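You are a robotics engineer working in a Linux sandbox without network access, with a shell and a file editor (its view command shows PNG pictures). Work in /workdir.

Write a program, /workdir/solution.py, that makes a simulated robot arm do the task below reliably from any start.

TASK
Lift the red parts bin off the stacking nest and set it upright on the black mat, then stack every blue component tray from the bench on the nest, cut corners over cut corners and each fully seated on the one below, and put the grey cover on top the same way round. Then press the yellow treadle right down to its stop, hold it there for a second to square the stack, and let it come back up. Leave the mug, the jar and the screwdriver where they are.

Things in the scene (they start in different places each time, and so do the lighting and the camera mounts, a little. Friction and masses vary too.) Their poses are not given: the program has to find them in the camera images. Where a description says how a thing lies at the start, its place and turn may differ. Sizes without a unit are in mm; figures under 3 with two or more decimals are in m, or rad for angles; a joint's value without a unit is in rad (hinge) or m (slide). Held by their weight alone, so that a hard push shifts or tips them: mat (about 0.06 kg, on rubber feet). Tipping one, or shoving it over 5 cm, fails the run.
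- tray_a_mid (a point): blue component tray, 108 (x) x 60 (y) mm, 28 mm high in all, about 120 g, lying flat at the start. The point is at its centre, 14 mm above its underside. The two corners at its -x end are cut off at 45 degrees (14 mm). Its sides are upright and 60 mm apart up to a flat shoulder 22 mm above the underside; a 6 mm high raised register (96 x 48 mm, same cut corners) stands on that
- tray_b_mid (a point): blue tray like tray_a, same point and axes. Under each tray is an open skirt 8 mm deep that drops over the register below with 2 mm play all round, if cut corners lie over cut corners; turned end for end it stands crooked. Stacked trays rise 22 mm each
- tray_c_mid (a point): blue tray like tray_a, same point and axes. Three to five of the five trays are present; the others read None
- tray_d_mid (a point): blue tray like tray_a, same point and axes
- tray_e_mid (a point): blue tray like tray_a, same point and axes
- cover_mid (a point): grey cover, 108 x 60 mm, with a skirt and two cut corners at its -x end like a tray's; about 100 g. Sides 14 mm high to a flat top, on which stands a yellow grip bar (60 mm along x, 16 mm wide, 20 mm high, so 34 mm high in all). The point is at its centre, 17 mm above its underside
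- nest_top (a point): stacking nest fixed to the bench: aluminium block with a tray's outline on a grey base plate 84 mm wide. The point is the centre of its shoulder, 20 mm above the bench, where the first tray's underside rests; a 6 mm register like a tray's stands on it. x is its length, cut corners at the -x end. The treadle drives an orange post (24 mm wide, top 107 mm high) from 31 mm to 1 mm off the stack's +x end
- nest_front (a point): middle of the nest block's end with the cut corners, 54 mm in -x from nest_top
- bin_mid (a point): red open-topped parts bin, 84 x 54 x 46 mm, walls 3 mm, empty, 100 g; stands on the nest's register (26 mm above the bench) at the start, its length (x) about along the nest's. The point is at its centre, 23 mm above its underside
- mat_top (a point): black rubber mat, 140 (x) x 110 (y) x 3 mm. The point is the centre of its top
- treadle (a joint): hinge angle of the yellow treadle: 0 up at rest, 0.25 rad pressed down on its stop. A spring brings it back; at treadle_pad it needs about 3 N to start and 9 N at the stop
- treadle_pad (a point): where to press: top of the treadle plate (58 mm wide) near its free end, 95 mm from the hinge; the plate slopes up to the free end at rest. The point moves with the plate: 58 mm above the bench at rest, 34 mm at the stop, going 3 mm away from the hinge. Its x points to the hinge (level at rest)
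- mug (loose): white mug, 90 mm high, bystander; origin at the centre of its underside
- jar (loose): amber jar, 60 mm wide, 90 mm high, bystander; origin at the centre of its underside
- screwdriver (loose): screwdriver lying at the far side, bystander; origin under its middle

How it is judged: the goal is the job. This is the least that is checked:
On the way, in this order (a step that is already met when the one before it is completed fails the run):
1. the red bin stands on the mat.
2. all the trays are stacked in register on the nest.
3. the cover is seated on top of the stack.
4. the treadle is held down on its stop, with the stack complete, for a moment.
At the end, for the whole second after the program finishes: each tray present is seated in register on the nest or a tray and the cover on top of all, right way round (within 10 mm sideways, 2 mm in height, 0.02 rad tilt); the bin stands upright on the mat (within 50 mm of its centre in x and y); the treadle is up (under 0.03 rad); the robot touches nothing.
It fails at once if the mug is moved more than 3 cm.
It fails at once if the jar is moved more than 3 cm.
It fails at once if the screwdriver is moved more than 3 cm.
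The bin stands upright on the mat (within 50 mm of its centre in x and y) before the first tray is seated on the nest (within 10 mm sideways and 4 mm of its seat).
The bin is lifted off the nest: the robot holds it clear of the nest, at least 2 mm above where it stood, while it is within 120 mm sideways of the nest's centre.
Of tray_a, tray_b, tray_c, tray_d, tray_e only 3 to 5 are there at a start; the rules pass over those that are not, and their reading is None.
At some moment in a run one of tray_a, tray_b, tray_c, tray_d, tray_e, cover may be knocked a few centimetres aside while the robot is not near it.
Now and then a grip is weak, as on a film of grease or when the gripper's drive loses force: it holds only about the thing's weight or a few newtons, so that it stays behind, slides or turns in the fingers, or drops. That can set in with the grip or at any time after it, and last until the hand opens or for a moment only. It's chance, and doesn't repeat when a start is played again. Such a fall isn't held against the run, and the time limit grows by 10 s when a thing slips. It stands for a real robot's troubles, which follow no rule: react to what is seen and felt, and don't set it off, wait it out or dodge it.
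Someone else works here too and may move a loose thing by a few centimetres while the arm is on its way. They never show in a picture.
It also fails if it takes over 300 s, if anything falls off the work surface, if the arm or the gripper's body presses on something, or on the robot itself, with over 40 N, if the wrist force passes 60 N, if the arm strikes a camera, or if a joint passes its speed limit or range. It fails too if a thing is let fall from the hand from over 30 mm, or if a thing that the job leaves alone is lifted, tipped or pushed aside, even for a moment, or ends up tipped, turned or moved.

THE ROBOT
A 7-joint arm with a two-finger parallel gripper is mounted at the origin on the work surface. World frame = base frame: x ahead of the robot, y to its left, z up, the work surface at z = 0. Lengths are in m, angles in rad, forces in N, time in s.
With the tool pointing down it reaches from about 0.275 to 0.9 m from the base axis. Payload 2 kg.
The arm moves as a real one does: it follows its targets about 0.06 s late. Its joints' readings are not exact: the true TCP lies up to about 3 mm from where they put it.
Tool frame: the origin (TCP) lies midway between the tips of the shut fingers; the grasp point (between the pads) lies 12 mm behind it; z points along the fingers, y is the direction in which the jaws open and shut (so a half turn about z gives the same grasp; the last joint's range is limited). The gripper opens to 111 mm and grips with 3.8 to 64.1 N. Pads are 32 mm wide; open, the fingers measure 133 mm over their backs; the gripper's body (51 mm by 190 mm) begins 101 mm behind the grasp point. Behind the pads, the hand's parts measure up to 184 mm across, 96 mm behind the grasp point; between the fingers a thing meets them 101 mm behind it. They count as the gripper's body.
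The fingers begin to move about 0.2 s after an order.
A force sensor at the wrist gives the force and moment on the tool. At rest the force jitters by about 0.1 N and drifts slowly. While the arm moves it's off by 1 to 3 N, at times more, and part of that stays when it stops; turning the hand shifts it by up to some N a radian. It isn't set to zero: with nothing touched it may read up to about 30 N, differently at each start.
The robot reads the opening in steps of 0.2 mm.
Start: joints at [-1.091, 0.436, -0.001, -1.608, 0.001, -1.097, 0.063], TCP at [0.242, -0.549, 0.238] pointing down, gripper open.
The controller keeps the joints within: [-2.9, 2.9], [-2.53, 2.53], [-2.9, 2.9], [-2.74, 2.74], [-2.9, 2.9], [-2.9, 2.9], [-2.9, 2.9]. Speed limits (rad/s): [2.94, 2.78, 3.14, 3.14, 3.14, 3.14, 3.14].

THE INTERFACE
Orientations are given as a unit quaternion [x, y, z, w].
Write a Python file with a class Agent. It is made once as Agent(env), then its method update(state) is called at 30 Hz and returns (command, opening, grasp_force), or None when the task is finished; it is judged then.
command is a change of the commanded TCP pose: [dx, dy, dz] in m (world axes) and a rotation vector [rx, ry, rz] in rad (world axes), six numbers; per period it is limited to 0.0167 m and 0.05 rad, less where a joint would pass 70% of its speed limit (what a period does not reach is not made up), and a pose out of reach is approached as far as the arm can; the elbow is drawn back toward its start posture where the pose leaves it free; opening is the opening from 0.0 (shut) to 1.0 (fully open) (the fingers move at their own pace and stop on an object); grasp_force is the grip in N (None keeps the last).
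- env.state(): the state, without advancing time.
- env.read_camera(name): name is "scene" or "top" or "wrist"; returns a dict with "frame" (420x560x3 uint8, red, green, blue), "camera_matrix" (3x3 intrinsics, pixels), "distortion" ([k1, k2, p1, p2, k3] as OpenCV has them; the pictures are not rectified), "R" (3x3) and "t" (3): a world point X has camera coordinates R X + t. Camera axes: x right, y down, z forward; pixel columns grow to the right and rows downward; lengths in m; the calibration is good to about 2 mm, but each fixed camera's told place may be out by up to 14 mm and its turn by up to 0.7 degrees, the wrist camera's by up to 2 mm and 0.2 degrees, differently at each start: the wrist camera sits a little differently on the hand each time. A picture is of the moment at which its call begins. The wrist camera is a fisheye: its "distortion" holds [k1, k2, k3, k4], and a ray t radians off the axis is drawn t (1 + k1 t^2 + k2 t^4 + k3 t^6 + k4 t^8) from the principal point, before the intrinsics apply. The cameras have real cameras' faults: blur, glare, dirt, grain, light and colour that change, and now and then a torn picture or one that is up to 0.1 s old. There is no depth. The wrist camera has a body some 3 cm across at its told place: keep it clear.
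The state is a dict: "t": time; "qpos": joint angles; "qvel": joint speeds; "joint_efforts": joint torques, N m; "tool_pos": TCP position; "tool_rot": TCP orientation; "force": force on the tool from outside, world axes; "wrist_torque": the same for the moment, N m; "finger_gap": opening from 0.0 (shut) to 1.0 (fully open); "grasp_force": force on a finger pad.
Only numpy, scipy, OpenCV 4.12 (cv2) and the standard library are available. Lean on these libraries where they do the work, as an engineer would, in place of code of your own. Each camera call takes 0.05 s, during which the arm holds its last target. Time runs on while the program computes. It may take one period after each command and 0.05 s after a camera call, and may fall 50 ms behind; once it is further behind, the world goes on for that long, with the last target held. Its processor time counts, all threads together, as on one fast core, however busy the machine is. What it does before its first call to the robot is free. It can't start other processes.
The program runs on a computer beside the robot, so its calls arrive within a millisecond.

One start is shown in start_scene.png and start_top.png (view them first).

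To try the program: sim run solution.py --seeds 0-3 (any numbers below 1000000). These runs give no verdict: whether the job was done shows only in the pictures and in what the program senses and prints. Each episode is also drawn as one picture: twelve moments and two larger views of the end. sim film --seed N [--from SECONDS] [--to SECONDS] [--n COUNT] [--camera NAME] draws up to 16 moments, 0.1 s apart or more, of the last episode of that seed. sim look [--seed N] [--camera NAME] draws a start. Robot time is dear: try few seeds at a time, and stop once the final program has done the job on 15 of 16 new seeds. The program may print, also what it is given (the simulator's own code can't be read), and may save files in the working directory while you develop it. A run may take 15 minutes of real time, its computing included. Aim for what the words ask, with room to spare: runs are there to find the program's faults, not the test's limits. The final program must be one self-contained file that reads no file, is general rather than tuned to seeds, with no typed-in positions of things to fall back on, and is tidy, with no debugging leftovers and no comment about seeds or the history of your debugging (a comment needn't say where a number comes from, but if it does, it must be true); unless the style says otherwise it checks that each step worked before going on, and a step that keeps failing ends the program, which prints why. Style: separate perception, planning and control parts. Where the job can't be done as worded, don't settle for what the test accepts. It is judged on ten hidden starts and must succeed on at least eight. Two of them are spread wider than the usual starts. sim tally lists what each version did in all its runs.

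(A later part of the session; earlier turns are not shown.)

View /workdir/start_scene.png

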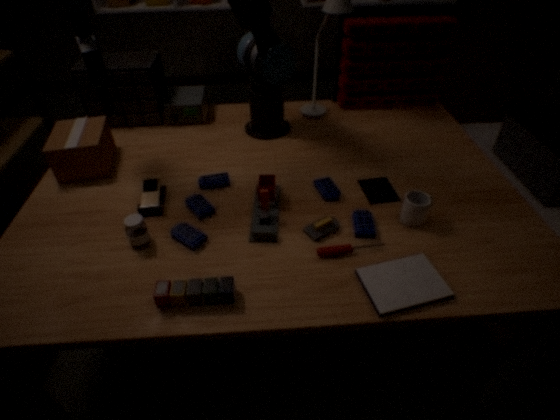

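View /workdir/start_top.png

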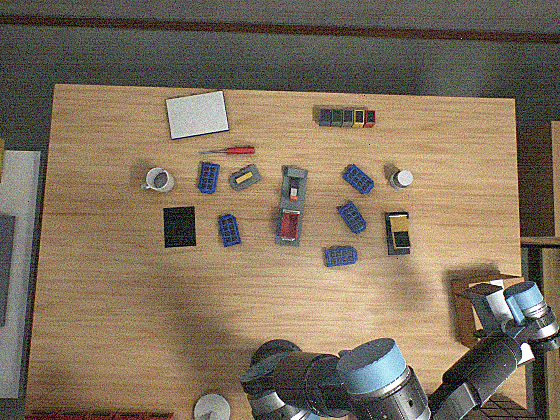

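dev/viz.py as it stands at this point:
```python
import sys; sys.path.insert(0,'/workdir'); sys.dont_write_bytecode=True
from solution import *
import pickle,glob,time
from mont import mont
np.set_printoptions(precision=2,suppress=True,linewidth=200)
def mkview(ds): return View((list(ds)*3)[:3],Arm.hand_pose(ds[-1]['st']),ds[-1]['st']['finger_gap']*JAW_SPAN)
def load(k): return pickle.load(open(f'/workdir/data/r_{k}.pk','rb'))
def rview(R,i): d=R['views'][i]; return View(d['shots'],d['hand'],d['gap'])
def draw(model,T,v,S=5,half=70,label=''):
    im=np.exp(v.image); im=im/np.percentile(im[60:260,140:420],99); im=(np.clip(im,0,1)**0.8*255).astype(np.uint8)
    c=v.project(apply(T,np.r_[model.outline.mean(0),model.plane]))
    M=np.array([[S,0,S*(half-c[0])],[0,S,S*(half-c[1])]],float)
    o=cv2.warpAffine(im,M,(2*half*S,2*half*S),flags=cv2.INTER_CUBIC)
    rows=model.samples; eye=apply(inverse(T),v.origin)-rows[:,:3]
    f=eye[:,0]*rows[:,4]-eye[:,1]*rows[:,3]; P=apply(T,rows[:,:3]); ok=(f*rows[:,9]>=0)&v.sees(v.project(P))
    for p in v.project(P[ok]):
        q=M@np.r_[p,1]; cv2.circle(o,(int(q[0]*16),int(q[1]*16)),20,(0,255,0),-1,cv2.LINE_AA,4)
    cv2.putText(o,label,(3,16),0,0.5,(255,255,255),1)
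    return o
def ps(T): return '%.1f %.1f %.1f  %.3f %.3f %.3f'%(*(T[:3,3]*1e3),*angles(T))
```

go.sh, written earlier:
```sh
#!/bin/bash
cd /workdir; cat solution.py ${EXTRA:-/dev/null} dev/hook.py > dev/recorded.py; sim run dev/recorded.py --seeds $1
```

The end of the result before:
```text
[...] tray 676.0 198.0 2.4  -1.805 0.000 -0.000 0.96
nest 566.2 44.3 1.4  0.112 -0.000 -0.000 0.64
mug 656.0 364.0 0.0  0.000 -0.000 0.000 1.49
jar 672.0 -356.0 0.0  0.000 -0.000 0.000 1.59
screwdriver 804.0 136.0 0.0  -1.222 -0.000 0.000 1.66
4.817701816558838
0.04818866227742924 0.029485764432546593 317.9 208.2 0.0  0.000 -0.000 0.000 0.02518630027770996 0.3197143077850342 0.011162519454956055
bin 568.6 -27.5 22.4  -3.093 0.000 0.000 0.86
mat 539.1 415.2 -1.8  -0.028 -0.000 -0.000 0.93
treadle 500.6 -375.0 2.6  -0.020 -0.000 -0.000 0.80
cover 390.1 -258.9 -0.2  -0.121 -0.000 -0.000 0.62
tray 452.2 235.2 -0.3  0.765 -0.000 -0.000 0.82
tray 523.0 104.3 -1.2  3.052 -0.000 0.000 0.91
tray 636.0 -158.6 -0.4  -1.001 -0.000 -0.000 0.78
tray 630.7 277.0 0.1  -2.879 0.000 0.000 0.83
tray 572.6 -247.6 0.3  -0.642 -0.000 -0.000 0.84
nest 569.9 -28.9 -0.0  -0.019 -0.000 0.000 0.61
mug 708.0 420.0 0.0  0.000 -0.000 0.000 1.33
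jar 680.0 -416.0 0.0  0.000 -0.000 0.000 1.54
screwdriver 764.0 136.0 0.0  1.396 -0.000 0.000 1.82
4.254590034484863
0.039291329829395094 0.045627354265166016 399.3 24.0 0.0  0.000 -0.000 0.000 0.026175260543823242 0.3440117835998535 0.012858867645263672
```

```bash
cd /workdir; time dev/go.sh 1; cat data/r_*.txt
```

```text
seed 1: stopped at 145.27 s: the program stopped with an error, or used up its computing time (145.27 s, 1.67 s of it while the program computed)
  peaks (forces smoothed over 0.04 s; joint_speed as a share of its limit): {'wrist_N': 21.76, 'joint_speed': 0.28}; upsets: ['tray_d knocked at 44.2 s']
  printed:
    Traceback (most recent call last):
      File "/workdir/dev/recorded.py", line 1158, in update
        _pk.dump(_REC, open('/workdir/data/r_%s.pk' % key, 'wb'))
        ~~~~~~~~^^^^^^^^^^^^^^^^^^^^^^^^^^^^^^^^^^^^^^^^^^^^^^^^^
    OSError: [Errno 27] File too large
       6.9 s  found 3 trays
      11.8 s  could not move the bin to the mat: the bin has moved
      19.4 s  could not move the bin to the mat: the bin has slipped in the fingers
      39.1 s  the bin stands on the mat
      62.6 s  seat try 0.0 0.0 short 1.22
      64.7 s  tray seated at level 1
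      80.7 s  seat try 0.0 0.0 short 1.65
      82.6 s  tray seated at level 2
      96.0 s  seat try 0.0 0.0 short 4.77
      97.7 s  seat try 2.2 0.0 short 8.27
     100.0 s  seat try -2.2 0.0 short 2.29
     101.8 s  tray seated at level 3
     110.1 s  could not put on the cover: the cover has slipped in the fingers
     128.3 s  seat try 0.0 0.0 short 2.07
     130.1 s  could not put on the cover: the cover is not seated
     140.0 s  could not put on the cover: the cover has slipped in the fingers
     143.3 s  could not put on the cover: something is in the way
     145.3 s  could not put on the cover: something is in the way
     145.3 s  giving up: could not put on the cover in 5 tries
seed 1 drawn, picture: /workdir/pics/film_7_1.png
1 run

real	7m16.677s
user	0m0.094s
sys	0m0.026s
cat: 'data/r_*.txt': No such file or directory
```

View /workdir/pics/film_7_1.png

```bash
cd /workdir; ls -la --time-style=full-iso data/r_* dev/recorded.py pics/film_7_1.png; ls -la --time-style=full-iso dev/probe1.py data/p1_0.pk pics/film_2_1.png dev/probe2.py data/p2* pics/film_6*; time sim look --seed 1 --camera wrist; wc -l solution.py
```

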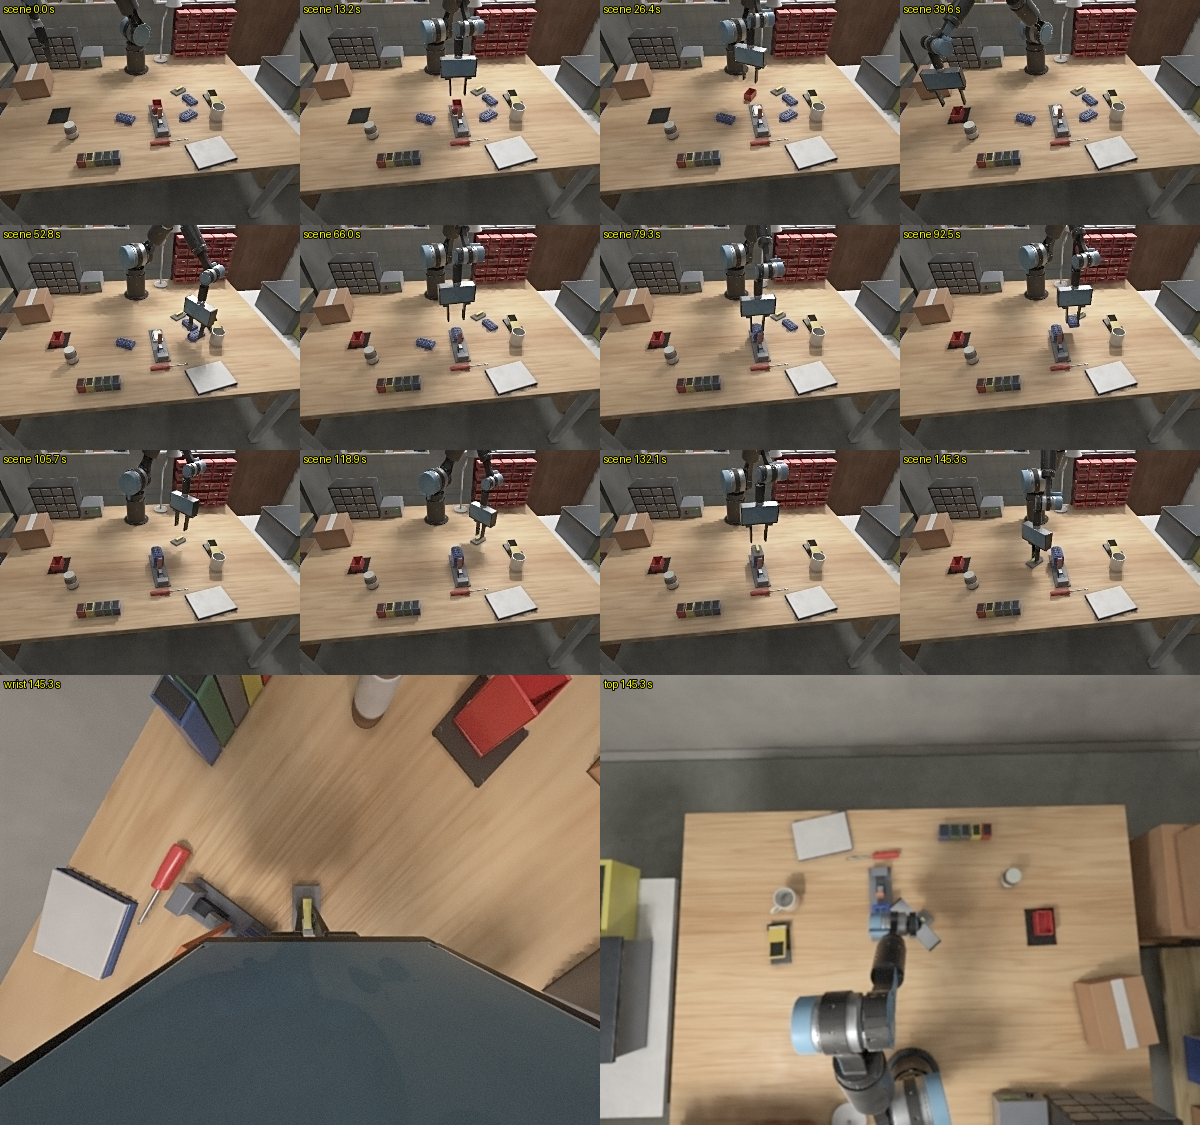

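```text
-rw-r--r-- 1 agent agent 67108864 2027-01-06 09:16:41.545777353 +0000 data/r_15869.pk
-rw-r--r-- 1 agent agent    52797 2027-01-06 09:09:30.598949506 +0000 dev/recorded.py
-rw-r--r-- 1 agent agent  1867276 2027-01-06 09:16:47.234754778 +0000 pics/film_7_1.png
-rw-r--r-- 1 agent agent 25850874 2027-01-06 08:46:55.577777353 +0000 data/p1_0.pk
-rw-r--r-- 1 agent agent  8568091 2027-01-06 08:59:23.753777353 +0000 data/p2_3985.pk
-rw-r--r-- 1 agent agent  8568091 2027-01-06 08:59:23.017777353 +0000 data/p2_54251.pk
-rw-r--r-- 1 agent agent  8568091 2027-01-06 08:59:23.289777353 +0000 data/p2_57838.pk
-rw-r--r-- 1 agent agent  8568091 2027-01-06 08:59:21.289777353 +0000 data/p2_81027.pk
-rw-r--r-- 1 agent agent     3976 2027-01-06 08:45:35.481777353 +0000 dev/probe1.py
-rw-r--r-- 1 agent agent     1007 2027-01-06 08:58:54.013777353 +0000 dev/probe2.py
-rw-r--r-- 1 agent agent  1870502 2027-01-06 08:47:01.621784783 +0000 pics/film_2_1.png
-rw-r--r-- 1 agent agent  1758104 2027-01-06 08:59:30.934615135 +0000 pics/film_6_11.png
-rw-r--r-- 1 agent agent  1756247 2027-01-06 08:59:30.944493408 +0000 pics/film_6_18.png
-rw-r--r-- 1 agent agent  1653328 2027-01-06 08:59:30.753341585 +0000 pics/film_6_2.png
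-rw-r--r-- 1 agent agent  1656516 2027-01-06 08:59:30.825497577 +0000 pics/film_6_9.png
picture: /workdir/pics/look_79.png
1119 solution.py

real	0m0.488s
user	0m0.074s
sys	0m0.021s
```

```bash
cd /workdir; cat > dev/probe3.py <<'E'
import numpy as np,time
class Agent:
    def __init__(s,env): s.env=env; s.n=0
    def update(s,st):
        s.n+=1
        if s.n==1:
            for c in ('wrist','wrist','wrist','top','top'):
                t=time.time(); s.env.read_camera(c); print(c,time.time()-t)
            s.t=time.time()
        if s.n==60: print('2 s of motion',time.time()-s.t); return None
        return np.zeros(6),1.0,None
E
sim run dev/probe3.py --seeds 1; cd dev; python3 - <<'E'
import pickle
u=pickle._Unpickler(open('../data/r_15869.pk','rb'))
try: u.load()
except Exception as e: print(type(e))
V=[o for o in u.memo.values() if isinstance(o,dict) and 'shots' in o and 't' in o]
print(len(V),[round(v['t'],1) for v in V])
pickle.dump(dict(views=V),open('../data/r_a.pk','wb'))
E
rm ../data/r_15869.pk
```

```text
seed 1: ran (3.52 s)
  peaks (forces smoothed over 0.04 s; joint_speed as a share of its limit): {'wrist_N': 0.02, 'joint_speed': 0.0}
  printed:
    wrist 1.5901758670806885
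    wrist 0.6387360095977783
    wrist 0.5949547290802002
    top 0.6014420986175537
    top 0.6761550903320312
    2 s of motion 3.854660749435425
seed 1 drawn, picture: /workdir/pics/film_8_1.png
1 run
<class 'EOFError'>
44 [1.7, 3.4, 5.2, 6.9, 10.3, 11.8, 14.2, 16.0, 19.4, 26.2, 27.6, 31.2, 35.2, 39.1, 44.4, 45.9, 49.4, 52.0, 55.5, 58.9, 60.8, 64.7, 67.9, 69.7, 73.2, 76.6, 78.4, 82.6, 85.0, 87.0, 90.5, 93.0, 94.4, 101.8, 105.1, 106.6, 110.1, 116.6, 118.1, 121.5, 124.9, 126.4, 130.1, 131.9]
```

```bash
cd /workdir/dev; cat > t6.py <<'E'
from viz import *
R=load('a'); o=[]
def show(i,m,T,play,lab=''):
    v=rview(R,i); F=fit(m,T,[v],play); print(i,m.name,lab,ps(F.pose),'| hand',ps(inverse(v.hand)@F.pose),'%.2f'%F.score); return F,v
for i in (4,6):
    v=rview(R,i); d=detect(BIN,[v],around(v.hand,0.1),1,0.026); F=fit_either_way(BIN,d[0].pose,[v],FREE); print(ps(d[0].pose),d[0].score,'|',ps(F.pose),F.score)
F,v=show(5,BIN,d[0].pose,FLAT); o.append(draw(BIN,F.pose,v,4,60))
F,v=show(7,BIN,d[0].pose,FLAT)
for i in (8,11,12):
    v=rview(R,i)
    F,v=show(i,BIN,v.hand@pose(z=-0.02),GRIPPED_LEVEL); F,v=show(i,BIN,v.hand@pose(z=-0.02),GRIPPED)
o.append(draw(BIN,F.pose,v,4,60))
for i in (18,19,20,24,25,26,30,31,32):
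    v=rview(R,i)
    F,v=show(i,TRAY,v.hand@pose(z=-0.006),GRIPPED_LEVEL); F,v=show(i,TRAY,v.hand@pose(z=-0.006),GRIPPED)
o.append(draw(TRAY,F.pose,v,4,60))
for i in (21,27,33):
    v=rview(R,i)
    F,v=show(i,TRAY,v.hand@pose(z=-0.048),FREE);F,v=show(i,TRAY,v.hand@pose(z=-0.048),GRIPPED_LEVEL)
o.append(draw(TRAY,F.pose,v,4,60))
for i in (35,38,42):
    v=rview(R,i)
    F,v=show(i,COVER,v.hand@pose(z=-0.054),FREE);F,v=show(i,COVER,v.hand@pose(z=-0.054),GRIPPED_LEVEL)
    if i!=38:o.append(draw(COVER,F.pose,v,4,60))
for i in (36,39,40,41):
    v=rview(R,i)
    F,v=show(i,COVER,v.hand@pose(z=-0.018),GRIPPED); F,v=show(i,COVER,v.hand@pose(z=-0.018),GRIPPED_LEVEL)
    if i!=39:o.append(draw(COVER,F.pose,v,4,60))
mont(o,3)
V=[rview(R,14),rview(R,15)]; F=fit(NEST,pose(0.5496,0.0977,0,0.04),V,GRIPPED_LEVEL); print(ps(F.pose),F.score)
E
python3 t6.py
```

View /tmp/a.png

```text
545.4 98.0 25.6  3.106 0.000 -0.000 0.7463456402325515 | 554.5 97.5 24.9  -0.023 -0.111 -0.002 0.8847264559673396
545.0 97.9 25.4  3.109 0.000 -0.000 0.7512933026382794 | 555.1 97.4 25.2  -0.029 -0.107 -0.003 0.8527053033203593
5 bin  550.4 98.3 24.4  3.100 -0.000 0.000 | hand -4.3 0.7 -66.1  3.123 -0.112 0.000 0.82
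7 bin  550.7 98.1 24.3  3.109 -0.000 -0.000 | hand -4.6 0.7 -66.5  3.138 -0.113 -0.003 0.76
8 bin  557.0 97.0 55.9  -0.001 -0.115 -0.026 | hand 1.0 -0.0 -24.6  0.022 0.000 0.000 0.71
8 bin  556.7 96.9 55.9  -0.001 -0.104 -0.027 | hand 0.8 -0.1 -24.6  0.022 0.010 -0.001 0.69
11 bin  386.0 79.6 14.5  -0.579 -0.000 0.000 | hand -1.3 1.0 -17.1  -0.001 0.000 0.000 0.94
11 bin  386.4 79.8 10.4  -0.590 -0.104 0.001 | hand -1.0 1.5 -21.1  -0.012 -0.104 0.001 0.93
12 bin  527.4 -490.6 26.3  0.028 0.000 0.000 | hand 6.9 1.5 -14.5  -0.003 -0.000 0.000 0.98
12 bin  527.4 -490.6 25.9  0.031 -0.014 0.000 | hand 6.9 1.4 -15.0  0.000 -0.015 -0.000 0.98
18 tray  573.3 321.7 17.9  2.082 -0.000 -0.000 | hand -1.8 1.4 -3.8  -0.006 -0.000 -0.000 0.65
18 tray  572.8 322.6 17.5  2.085 -0.037 -0.000 | hand -0.8 1.4 -4.1  -0.002 -0.037 0.000 0.73
19 tray  492.5 195.8 41.3  0.039 -0.000 0.001 | hand -2.6 1.2 -5.1  -0.005 -0.000 -0.000 0.60
19 tray  494.4 195.9 41.1  0.046 -0.054 0.000 | hand -0.7 1.2 -5.3  0.002 -0.054 -0.000 0.68
20 tray  537.3 97.5 36.5  0.041 -0.000 0.000 | hand -2.2 1.3 -4.0  -0.006 -0.000 -0.000 0.66
20 tray  538.5 97.5 36.3  0.046 -0.038 0.000 | hand -1.0 1.3 -4.2  -0.001 -0.038 0.000 0.69
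24 tray  594.9 -98.9 16.2  1.110 -0.000 -0.000 | hand 0.7 1.3 -4.8  -0.001 0.000 -0.000 0.78
24 tray  594.1 -100.5 15.0  1.109 0.046 -0.000 | hand -1.1 1.2 -5.9  -0.002 0.046 -0.000 0.87
25 tray  515.7 -4.3 57.6  0.043 -0.046 -0.000 | hand 0.7 1.2 -4.9  -0.001 -0.000 -0.000 0.83
25 tray  513.5 -4.5 56.0  0.041 0.008 -0.000 | hand -1.6 1.1 -6.4  -0.003 0.054 -0.000 0.87
26 tray  551.6 97.5 58.2  0.044 -0.046 -0.000 | hand 0.6 1.2 -4.8  -0.001 0.000 -0.000 0.77
26 tray  549.7 97.3 57.0  0.041 0.006 -0.000 | hand -1.3 1.1 -6.0  -0.004 0.051 -0.000 0.87
30 tray  454.2 324.6 15.4  0.433 -0.000 -0.000 | hand 0.4 1.1 -5.2  -0.002 0.000 0.000 0.78
30 tray  452.4 323.7 14.5  0.429 0.055 -0.000 | hand -1.6 1.0 -6.1  -0.005 0.055 -0.000 0.88
31 tray  509.1 194.8 80.4  0.048 -0.054 -0.001 | hand 1.0 1.1 -3.9  -0.004 -0.000 -0.000 0.80
31 tray  506.7 194.5 78.3  0.047 0.003 -0.001 | hand -1.6 1.0 -5.9  -0.005 0.057 -0.000 0.82
32 tray  553.5 97.3 79.4  0.052 -0.055 -0.000 | hand 0.4 1.1 -5.0  -0.001 0.000 0.000 0.77
32 tray  551.7 97.1 78.2  0.049 -0.008 -0.000 | hand -1.4 1.0 -6.1  -0.004 0.048 -0.000 0.86
21 tray  538.9 97.0 22.5  0.043 -0.054 -0.008 | hand -0.4 0.8 -46.7  -0.003 -0.054 -0.008 0.63
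21 tray  537.3 97.1 22.7  0.039 -0.000 -0.000 | hand -2.0 1.0 -46.5  -0.007 -0.000 -0.000 0.58
27 tray  551.6 96.8 43.6  0.047 -0.005 -0.019 | hand 0.7 0.6 -48.9  0.001 0.040 -0.018 0.95
27 tray  553.0 97.4 45.4  0.048 -0.045 -0.001 | hand 2.2 1.1 -47.1  0.002 0.000 -0.000 0.88
33 tray  551.5 97.2 66.0  0.051 -0.015 0.001 | hand 0.5 1.5 -49.2  -0.000 0.040 0.002 0.97
33 tray  552.5 97.2 66.6  0.053 -0.056 -0.001 | hand 1.6 1.5 -48.6  0.002 0.000 0.000 0.88
35 cover  346.8 282.9 0.7  -0.984 -0.028 0.039 | hand -0.2 0.6 -53.9  -0.000 -0.028 0.039 0.92
35 cover  346.2 282.7 0.3  -0.983 0.000 -0.000 | hand -0.4 0.0 -54.2  0.000 -0.000 0.000 0.82
38 cover  339.8 283.5 8.6  -0.946 -0.137 0.058 | hand 1.4 1.8 -46.4  0.027 -0.137 0.059 0.79
38 cover  336.6 284.6 -0.8  -0.975 -0.000 -0.000 | hand -1.3 -0.2 -55.7  -0.002 -0.000 0.000 0.79
42 cover  556.6 99.2 99.4  0.074 -0.101 0.046 | hand 6.6 3.3 -40.8  0.034 -0.100 0.046 0.71
42 cover  555.7 97.5 94.1  0.052 -0.000 -0.000 | hand 5.6 1.5 -46.2  0.013 0.000 0.000 0.68
36 cover  346.9 283.3 17.9  -0.980 0.081 -0.000 | hand -0.2 1.0 -14.5  0.004 0.081 0.000 0.94
36 cover  347.0 283.2 15.8  -0.979 -0.000 -0.000 | hand -0.1 1.1 -16.6  0.005 0.000 0.000 0.82
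39 cover  338.3 284.1 17.2  -0.972 0.040 0.000 | hand 1.2 1.1 -14.7  0.002 0.040 0.000 0.90
39 cover  338.7 283.5 16.5  -0.974 -0.000 0.000 | hand 2.0 1.2 -15.5  -0.000 0.000 0.000 0.89
40 cover  506.0 194.9 98.8  0.052 0.001 -0.000 | hand 1.8 1.2 -16.9  0.001 0.001 0.000 0.87
40 cover  506.0 194.9 98.8  0.052 0.000 -0.000 | hand 1.8 1.2 -17.0  0.001 0.000 0.000 0.87
41 cover  551.5 98.0 102.7  0.071 -0.093 -0.001 | hand 2.0 1.6 -14.9  0.021 -0.092 -0.001 0.67
41 cover  550.8 97.6 101.8  0.061 -0.000 -0.000 | hand 1.3 1.3 -15.7  0.011 -0.000 0.000 0.78
549.5 97.8 0.4  0.042 -0.000 -0.000 0.8860841102662774
```

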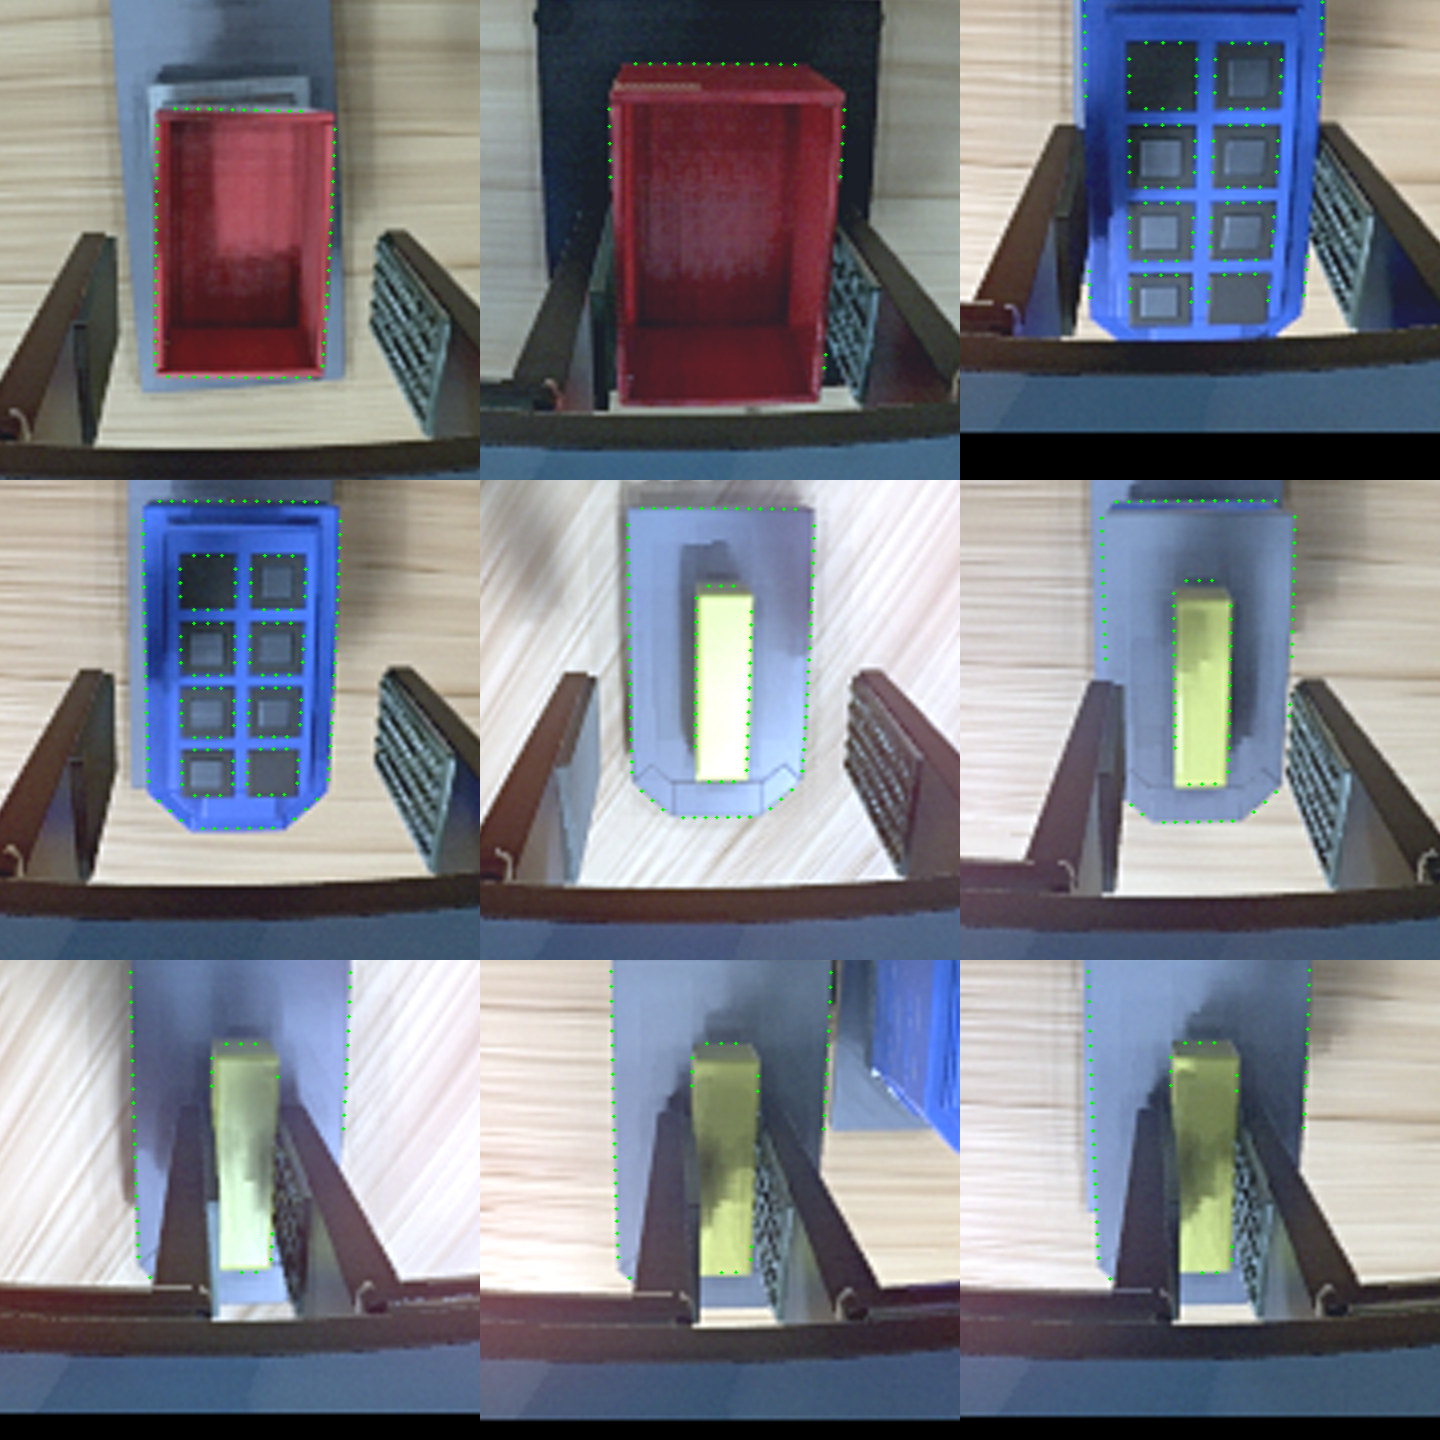

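```bash
cd /workdir/dev; cat > t7.py <<'E'
from viz import *
R=load('a'); o=[]
def resid(m,T,vs):
    acc={}
    for v in vs:
        rows=m.samples; eye=apply(inverse(T),v.origin)-rows[:,:3]
        f=eye[:,0]*rows[:,4]-eye[:,1]*rows[:,3]
        rows=rows[(f*rows[:,9]>=0)&v.sees(v.project(apply(T,rows[:,:3])))]
        M=measure_edges(m,T,v,2)
        for r,q in zip(rows,M):
            n=np.array([r[4],-r[3],0]); 
            if q[7]>0.5: acc.setdefault((int(r[10]),tuple(np.round(n[:2],1)+0),round(1e3*n@r[:3]),int(r[9])),[]).append(q[6]/(q[:3]@(T[:3,:3]@n))*1e3)
    print('   '+' '.join('[g%d %.0f,%.0f d%d f%d: %.2f]'%(k[0],*k[1],k[2],k[3],np.median(acc[k])) for k in sorted(acc)))
if __name__=='__main__':
  for a,b,c in ((16,17,18),(22,23,24),(28,29,30)):
    va,vb,vc=[rview(R,i) for i in (a,b,c)]
    d=detect(TRAY,[vb],around(vb.hand,0.04),1)[0]
    F=fit(TRAY,d.pose,[va,vb],GRIPPED_LEVEL); print(ps(F.pose),F.score,'hand',ps(inverse(vb.hand)@F.pose))
    for v in (va,vb): G=fit(TRAY,F.pose,[v],FREE); print(' ',ps(G.pose),G.score); resid(TRAY,F.pose,[v])
    G=fit(TRAY,vc.hand@pose(0,0.001,-0.006),[vc],FLAT); print(' held',ps(inverse(vc.hand)@G.pose),G.score);resid(TRAY,G.pose,[vc])
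    o+=[draw(TRAY,F.pose,vb,5,65),draw(TRAY,G.pose@pose(x=0.0),vc,5,65)]
  v=rview(R,20); o.append(draw(NEST,pose(0.5495,0.0978,0.0004,0.042),v,3,108)); v=rview(R,21); o.append(draw(NEST,pose(0.5495,0.0978,0.0004,0.042),v,3,108))
  mont(o,3)
E
python3 t7.py
```

View /tmp/a.png

```text
568.8 332.7 1.5  2.087 -0.000 -0.000 0.965372931662067 hand 10.1 -0.1 -47.8  0.000 -0.000 0.000
  569.5 333.4 2.1  2.088 -0.019 -0.038 0.9777992621649859
   [g0 -1,0 d54 f-1: -0.11] [g0 -1,-1 d49 f-1: 0.47] [g0 -1,1 d49 f-1: -0.04] [g0 0,-1 d30 f-1: 0.38] [g0 0,1 d30 f-1: -0.09] [g0 1,0 d54 f-1: 0.11] [g1 -1,0 d-24 f0: -0.07] [g1 -1,0 d-3 f0: -0.07] [g1 -1,0 d18 f0: 0.22] [g1 -1,0 d38 f0: -0.10] [g1 0,-1 d-2 f0: -0.47] [g1 0,-1 d19 f0: -0.06] [g1 0,1 d-2 f0: -0.08] [g1 0,1 d19 f0: 0.10] [g1 1,0 d-22 f0: -0.28] [g1 1,0 d-1 f0: -0.54] [g1 1,0 d20 f0: -0.49] [g1 1,0 d40 f0: -0.12]
  569.1 332.9 1.6  2.088 0.000 -0.018 0.9771848968230348
   [g0 -1,0 d54 f-1: -0.51] [g0 -1,-1 d49 f-1: 0.14] [g0 -1,1 d49 f-1: -0.21] [g0 0,-1 d30 f-1: 0.24] [g0 0,1 d30 f-1: 0.08] [g0 1,0 d54 f1: -0.08] [g1 -1,0 d-24 f0: -0.20] [g1 -1,0 d-3 f0: -0.07] [g1 -1,0 d18 f0: 0.00] [g1 -1,0 d38 f0: 0.14] [g1 0,-1 d-2 f0: -0.24] [g1 0,-1 d19 f0: -0.14] [g1 0,1 d-2 f0: 0.01] [g1 0,1 d19 f0: 0.05] [g1 1,0 d-22 f0: -0.08] [g1 1,0 d-1 f0: 0.10] [g1 1,0 d20 f0: 0.09] [g1 1,0 d40 f0: 0.14]
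 held -2.2 1.3 -4.7  -0.005 -0.000 -0.000 0.638824529722297
   [g0 0,-1 d30 f-1: 0.16] [g0 0,1 d30 f-1: -0.05] [g0 1,0 d54 f1: 1.36] [g1 0,-1 d-2 f0: -0.05] [g1 0,-1 d19 f0: -0.03] [g1 0,1 d-2 f0: 0.08] [g1 0,1 d19 f0: 0.02] [g1 1,0 d-22 f0: -0.31] [g1 1,0 d-1 f0: -0.07] [g1 1,0 d20 f0: 0.11] [g1 1,0 d40 f0: -0.38]
595.8 -100.1 0.7  1.111 0.000 -0.000 0.9442602483488056 hand 0.1 0.4 -47.7  -0.000 0.000 0.001
  596.5 -100.5 0.6  1.112 0.002 -0.026 0.9760830867584143
   [g0 -1,0 d54 f-1: -0.22] [g0 -1,-1 d49 f-1: 0.41] [g0 -1,1 d49 f-1: -0.46] [g0 0,-1 d30 f-1: 0.56] [g0 0,1 d30 f-1: -0.10] [g0 1,0 d54 f1: -0.23] [g1 -1,0 d-24 f0: -0.28] [g1 -1,0 d-3 f0: 0.14] [g1 -1,0 d18 f0: -0.00] [g1 -1,0 d38 f0: -0.09] [g1 0,-1 d-2 f0: -0.09] [g1 0,-1 d19 f0: 0.09] [g1 0,1 d-2 f0: -0.21] [g1 0,1 d19 f0: -0.10] [g1 1,0 d-22 f0: -0.14] [g1 1,0 d-1 f0: -0.05] [g1 1,0 d20 f0: 0.15] [g1 1,0 d40 f0: -0.28]
  595.9 -100.4 0.5  1.111 0.009 -0.012 0.9419462989607255
   [g0 -1,0 d54 f-1: -0.15] [g0 -1,-1 d49 f-1: -0.10] [g0 -1,1 d49 f-1: -0.25] [g0 0,-1 d30 f-1: 0.13] [g0 0,1 d30 f-1: 0.26] [g0 1,0 d54 f1: -0.68] [g1 -1,0 d-24 f0: -0.23] [g1 -1,0 d-3 f0: 0.14] [g1 -1,0 d18 f0: -0.08] [g1 -1,0 d38 f0: 0.16] [g1 0,-1 d-2 f0: -0.30] [g1 0,-1 d19 f0: 0.04] [g1 0,1 d-2 f0: 0.06] [g1 0,1 d19 f0: 0.28] [g1 1,0 d-22 f0: 0.17] [g1 1,0 d-1 f0: 0.06] [g1 1,0 d20 f0: 0.19] [g1 1,0 d40 f0: 0.22]
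 held 0.6 1.2 -5.1  -0.001 0.000 -0.000 0.779816802803365
   [g0 0,-1 d30 f-1: 0.25] [g0 0,1 d30 f-1: 0.09] [g0 1,0 d54 f1: -1.60] [g1 -1,0 d-24 f0: -0.06] [g1 -1,0 d-3 f0: 0.24] [g1 -1,0 d18 f0: 0.12] [g1 0,-1 d-2 f0: -0.00] [g1 0,-1 d19 f0: 0.07] [g1 0,1 d-2 f0: 0.08] [g1 0,1 d19 f0: 0.06] [g1 1,0 d-22 f0: 0.16] [g1 1,0 d-1 f0: 0.10] [g1 1,0 d20 f0: 0.13] [g1 1,0 d40 f0: 0.19]
454.6 323.6 0.8  0.435 0.000 -0.000 0.9151500960894206 hand -0.1 0.1 -47.2  0.000 0.001 -0.000
  454.7 323.0 -0.2  0.434 0.003 -0.019 0.9496494775812664
   [g0 -1,0 d54 f-1: -0.75] [g0 -1,-1 d49 f-1: -0.41] [g0 -1,1 d49 f-1: -0.40] [g0 0,-1 d30 f-1: 0.43] [g0 0,1 d30 f-1: 0.07] [g0 1,0 d54 f1: -0.41] [g1 -1,0 d-24 f0: -0.05] [g1 -1,0 d-3 f0: -0.22] [g1 -1,0 d18 f0: -0.04] [g1 -1,0 d38 f0: -0.40] [g1 0,-1 d-2 f0: -0.12] [g1 0,-1 d19 f0: -0.11] [g1 0,1 d-2 f0: -0.39] [g1 0,1 d19 f0: 0.07] [g1 1,0 d-22 f0: 0.50] [g1 1,0 d-1 f0: 0.25] [g1 1,0 d20 f0: 0.57] [g1 1,0 d40 f0: -0.02]
  454.1 322.9 0.2  0.434 0.013 -0.018 0.9097498943527023
   [g0 -1,0 d54 f-1: -0.28] [g0 -1,-1 d49 f-1: -0.38] [g0 -1,1 d49 f-1: -0.04] [g0 0,-1 d30 f-1: 0.19] [g0 0,1 d30 f-1: 0.10] [g0 1,0 d54 f1: -1.22] [g1 -1,0 d-24 f0: 0.17] [g1 -1,0 d-3 f0: 0.16] [g1 -1,0 d18 f0: 0.37] [g1 -1,0 d38 f0: 0.07] [g1 0,-1 d-2 f0: -0.17] [g1 0,-1 d19 f0: 0.02] [g1 0,1 d-2 f0: -0.03] [g1 0,1 d19 f0: 0.25] [g1 1,0 d-22 f0: -0.30] [g1 1,0 d-1 f0: 0.12] [g1 1,0 d20 f0: 0.14] [g1 1,0 d40 f0: 0.12]
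 held 0.3 1.0 -5.4  -0.002 0.000 0.000 0.7784208376566366
   [g0 0,-1 d30 f-1: -0.02] [g0 0,1 d30 f-1: 0.02] [g0 1,0 d54 f1: -1.78] [g1 -1,0 d-24 f0: 0.05] [g1 -1,0 d-3 f0: 0.16] [g1 -1,0 d18 f0: 0.23] [g1 0,-1 d-2 f0: 0.04] [g1 0,-1 d19 f0: 0.10] [g1 0,1 d-2 f0: -0.11] [g1 0,1 d19 f0: 0.20] [g1 1,0 d-22 f0: 0.06] [g1 1,0 d-1 f0: 0.14] [g1 1,0 d20 f0: 0.29] [g1 1,0 d40 f0: 0.27]
```

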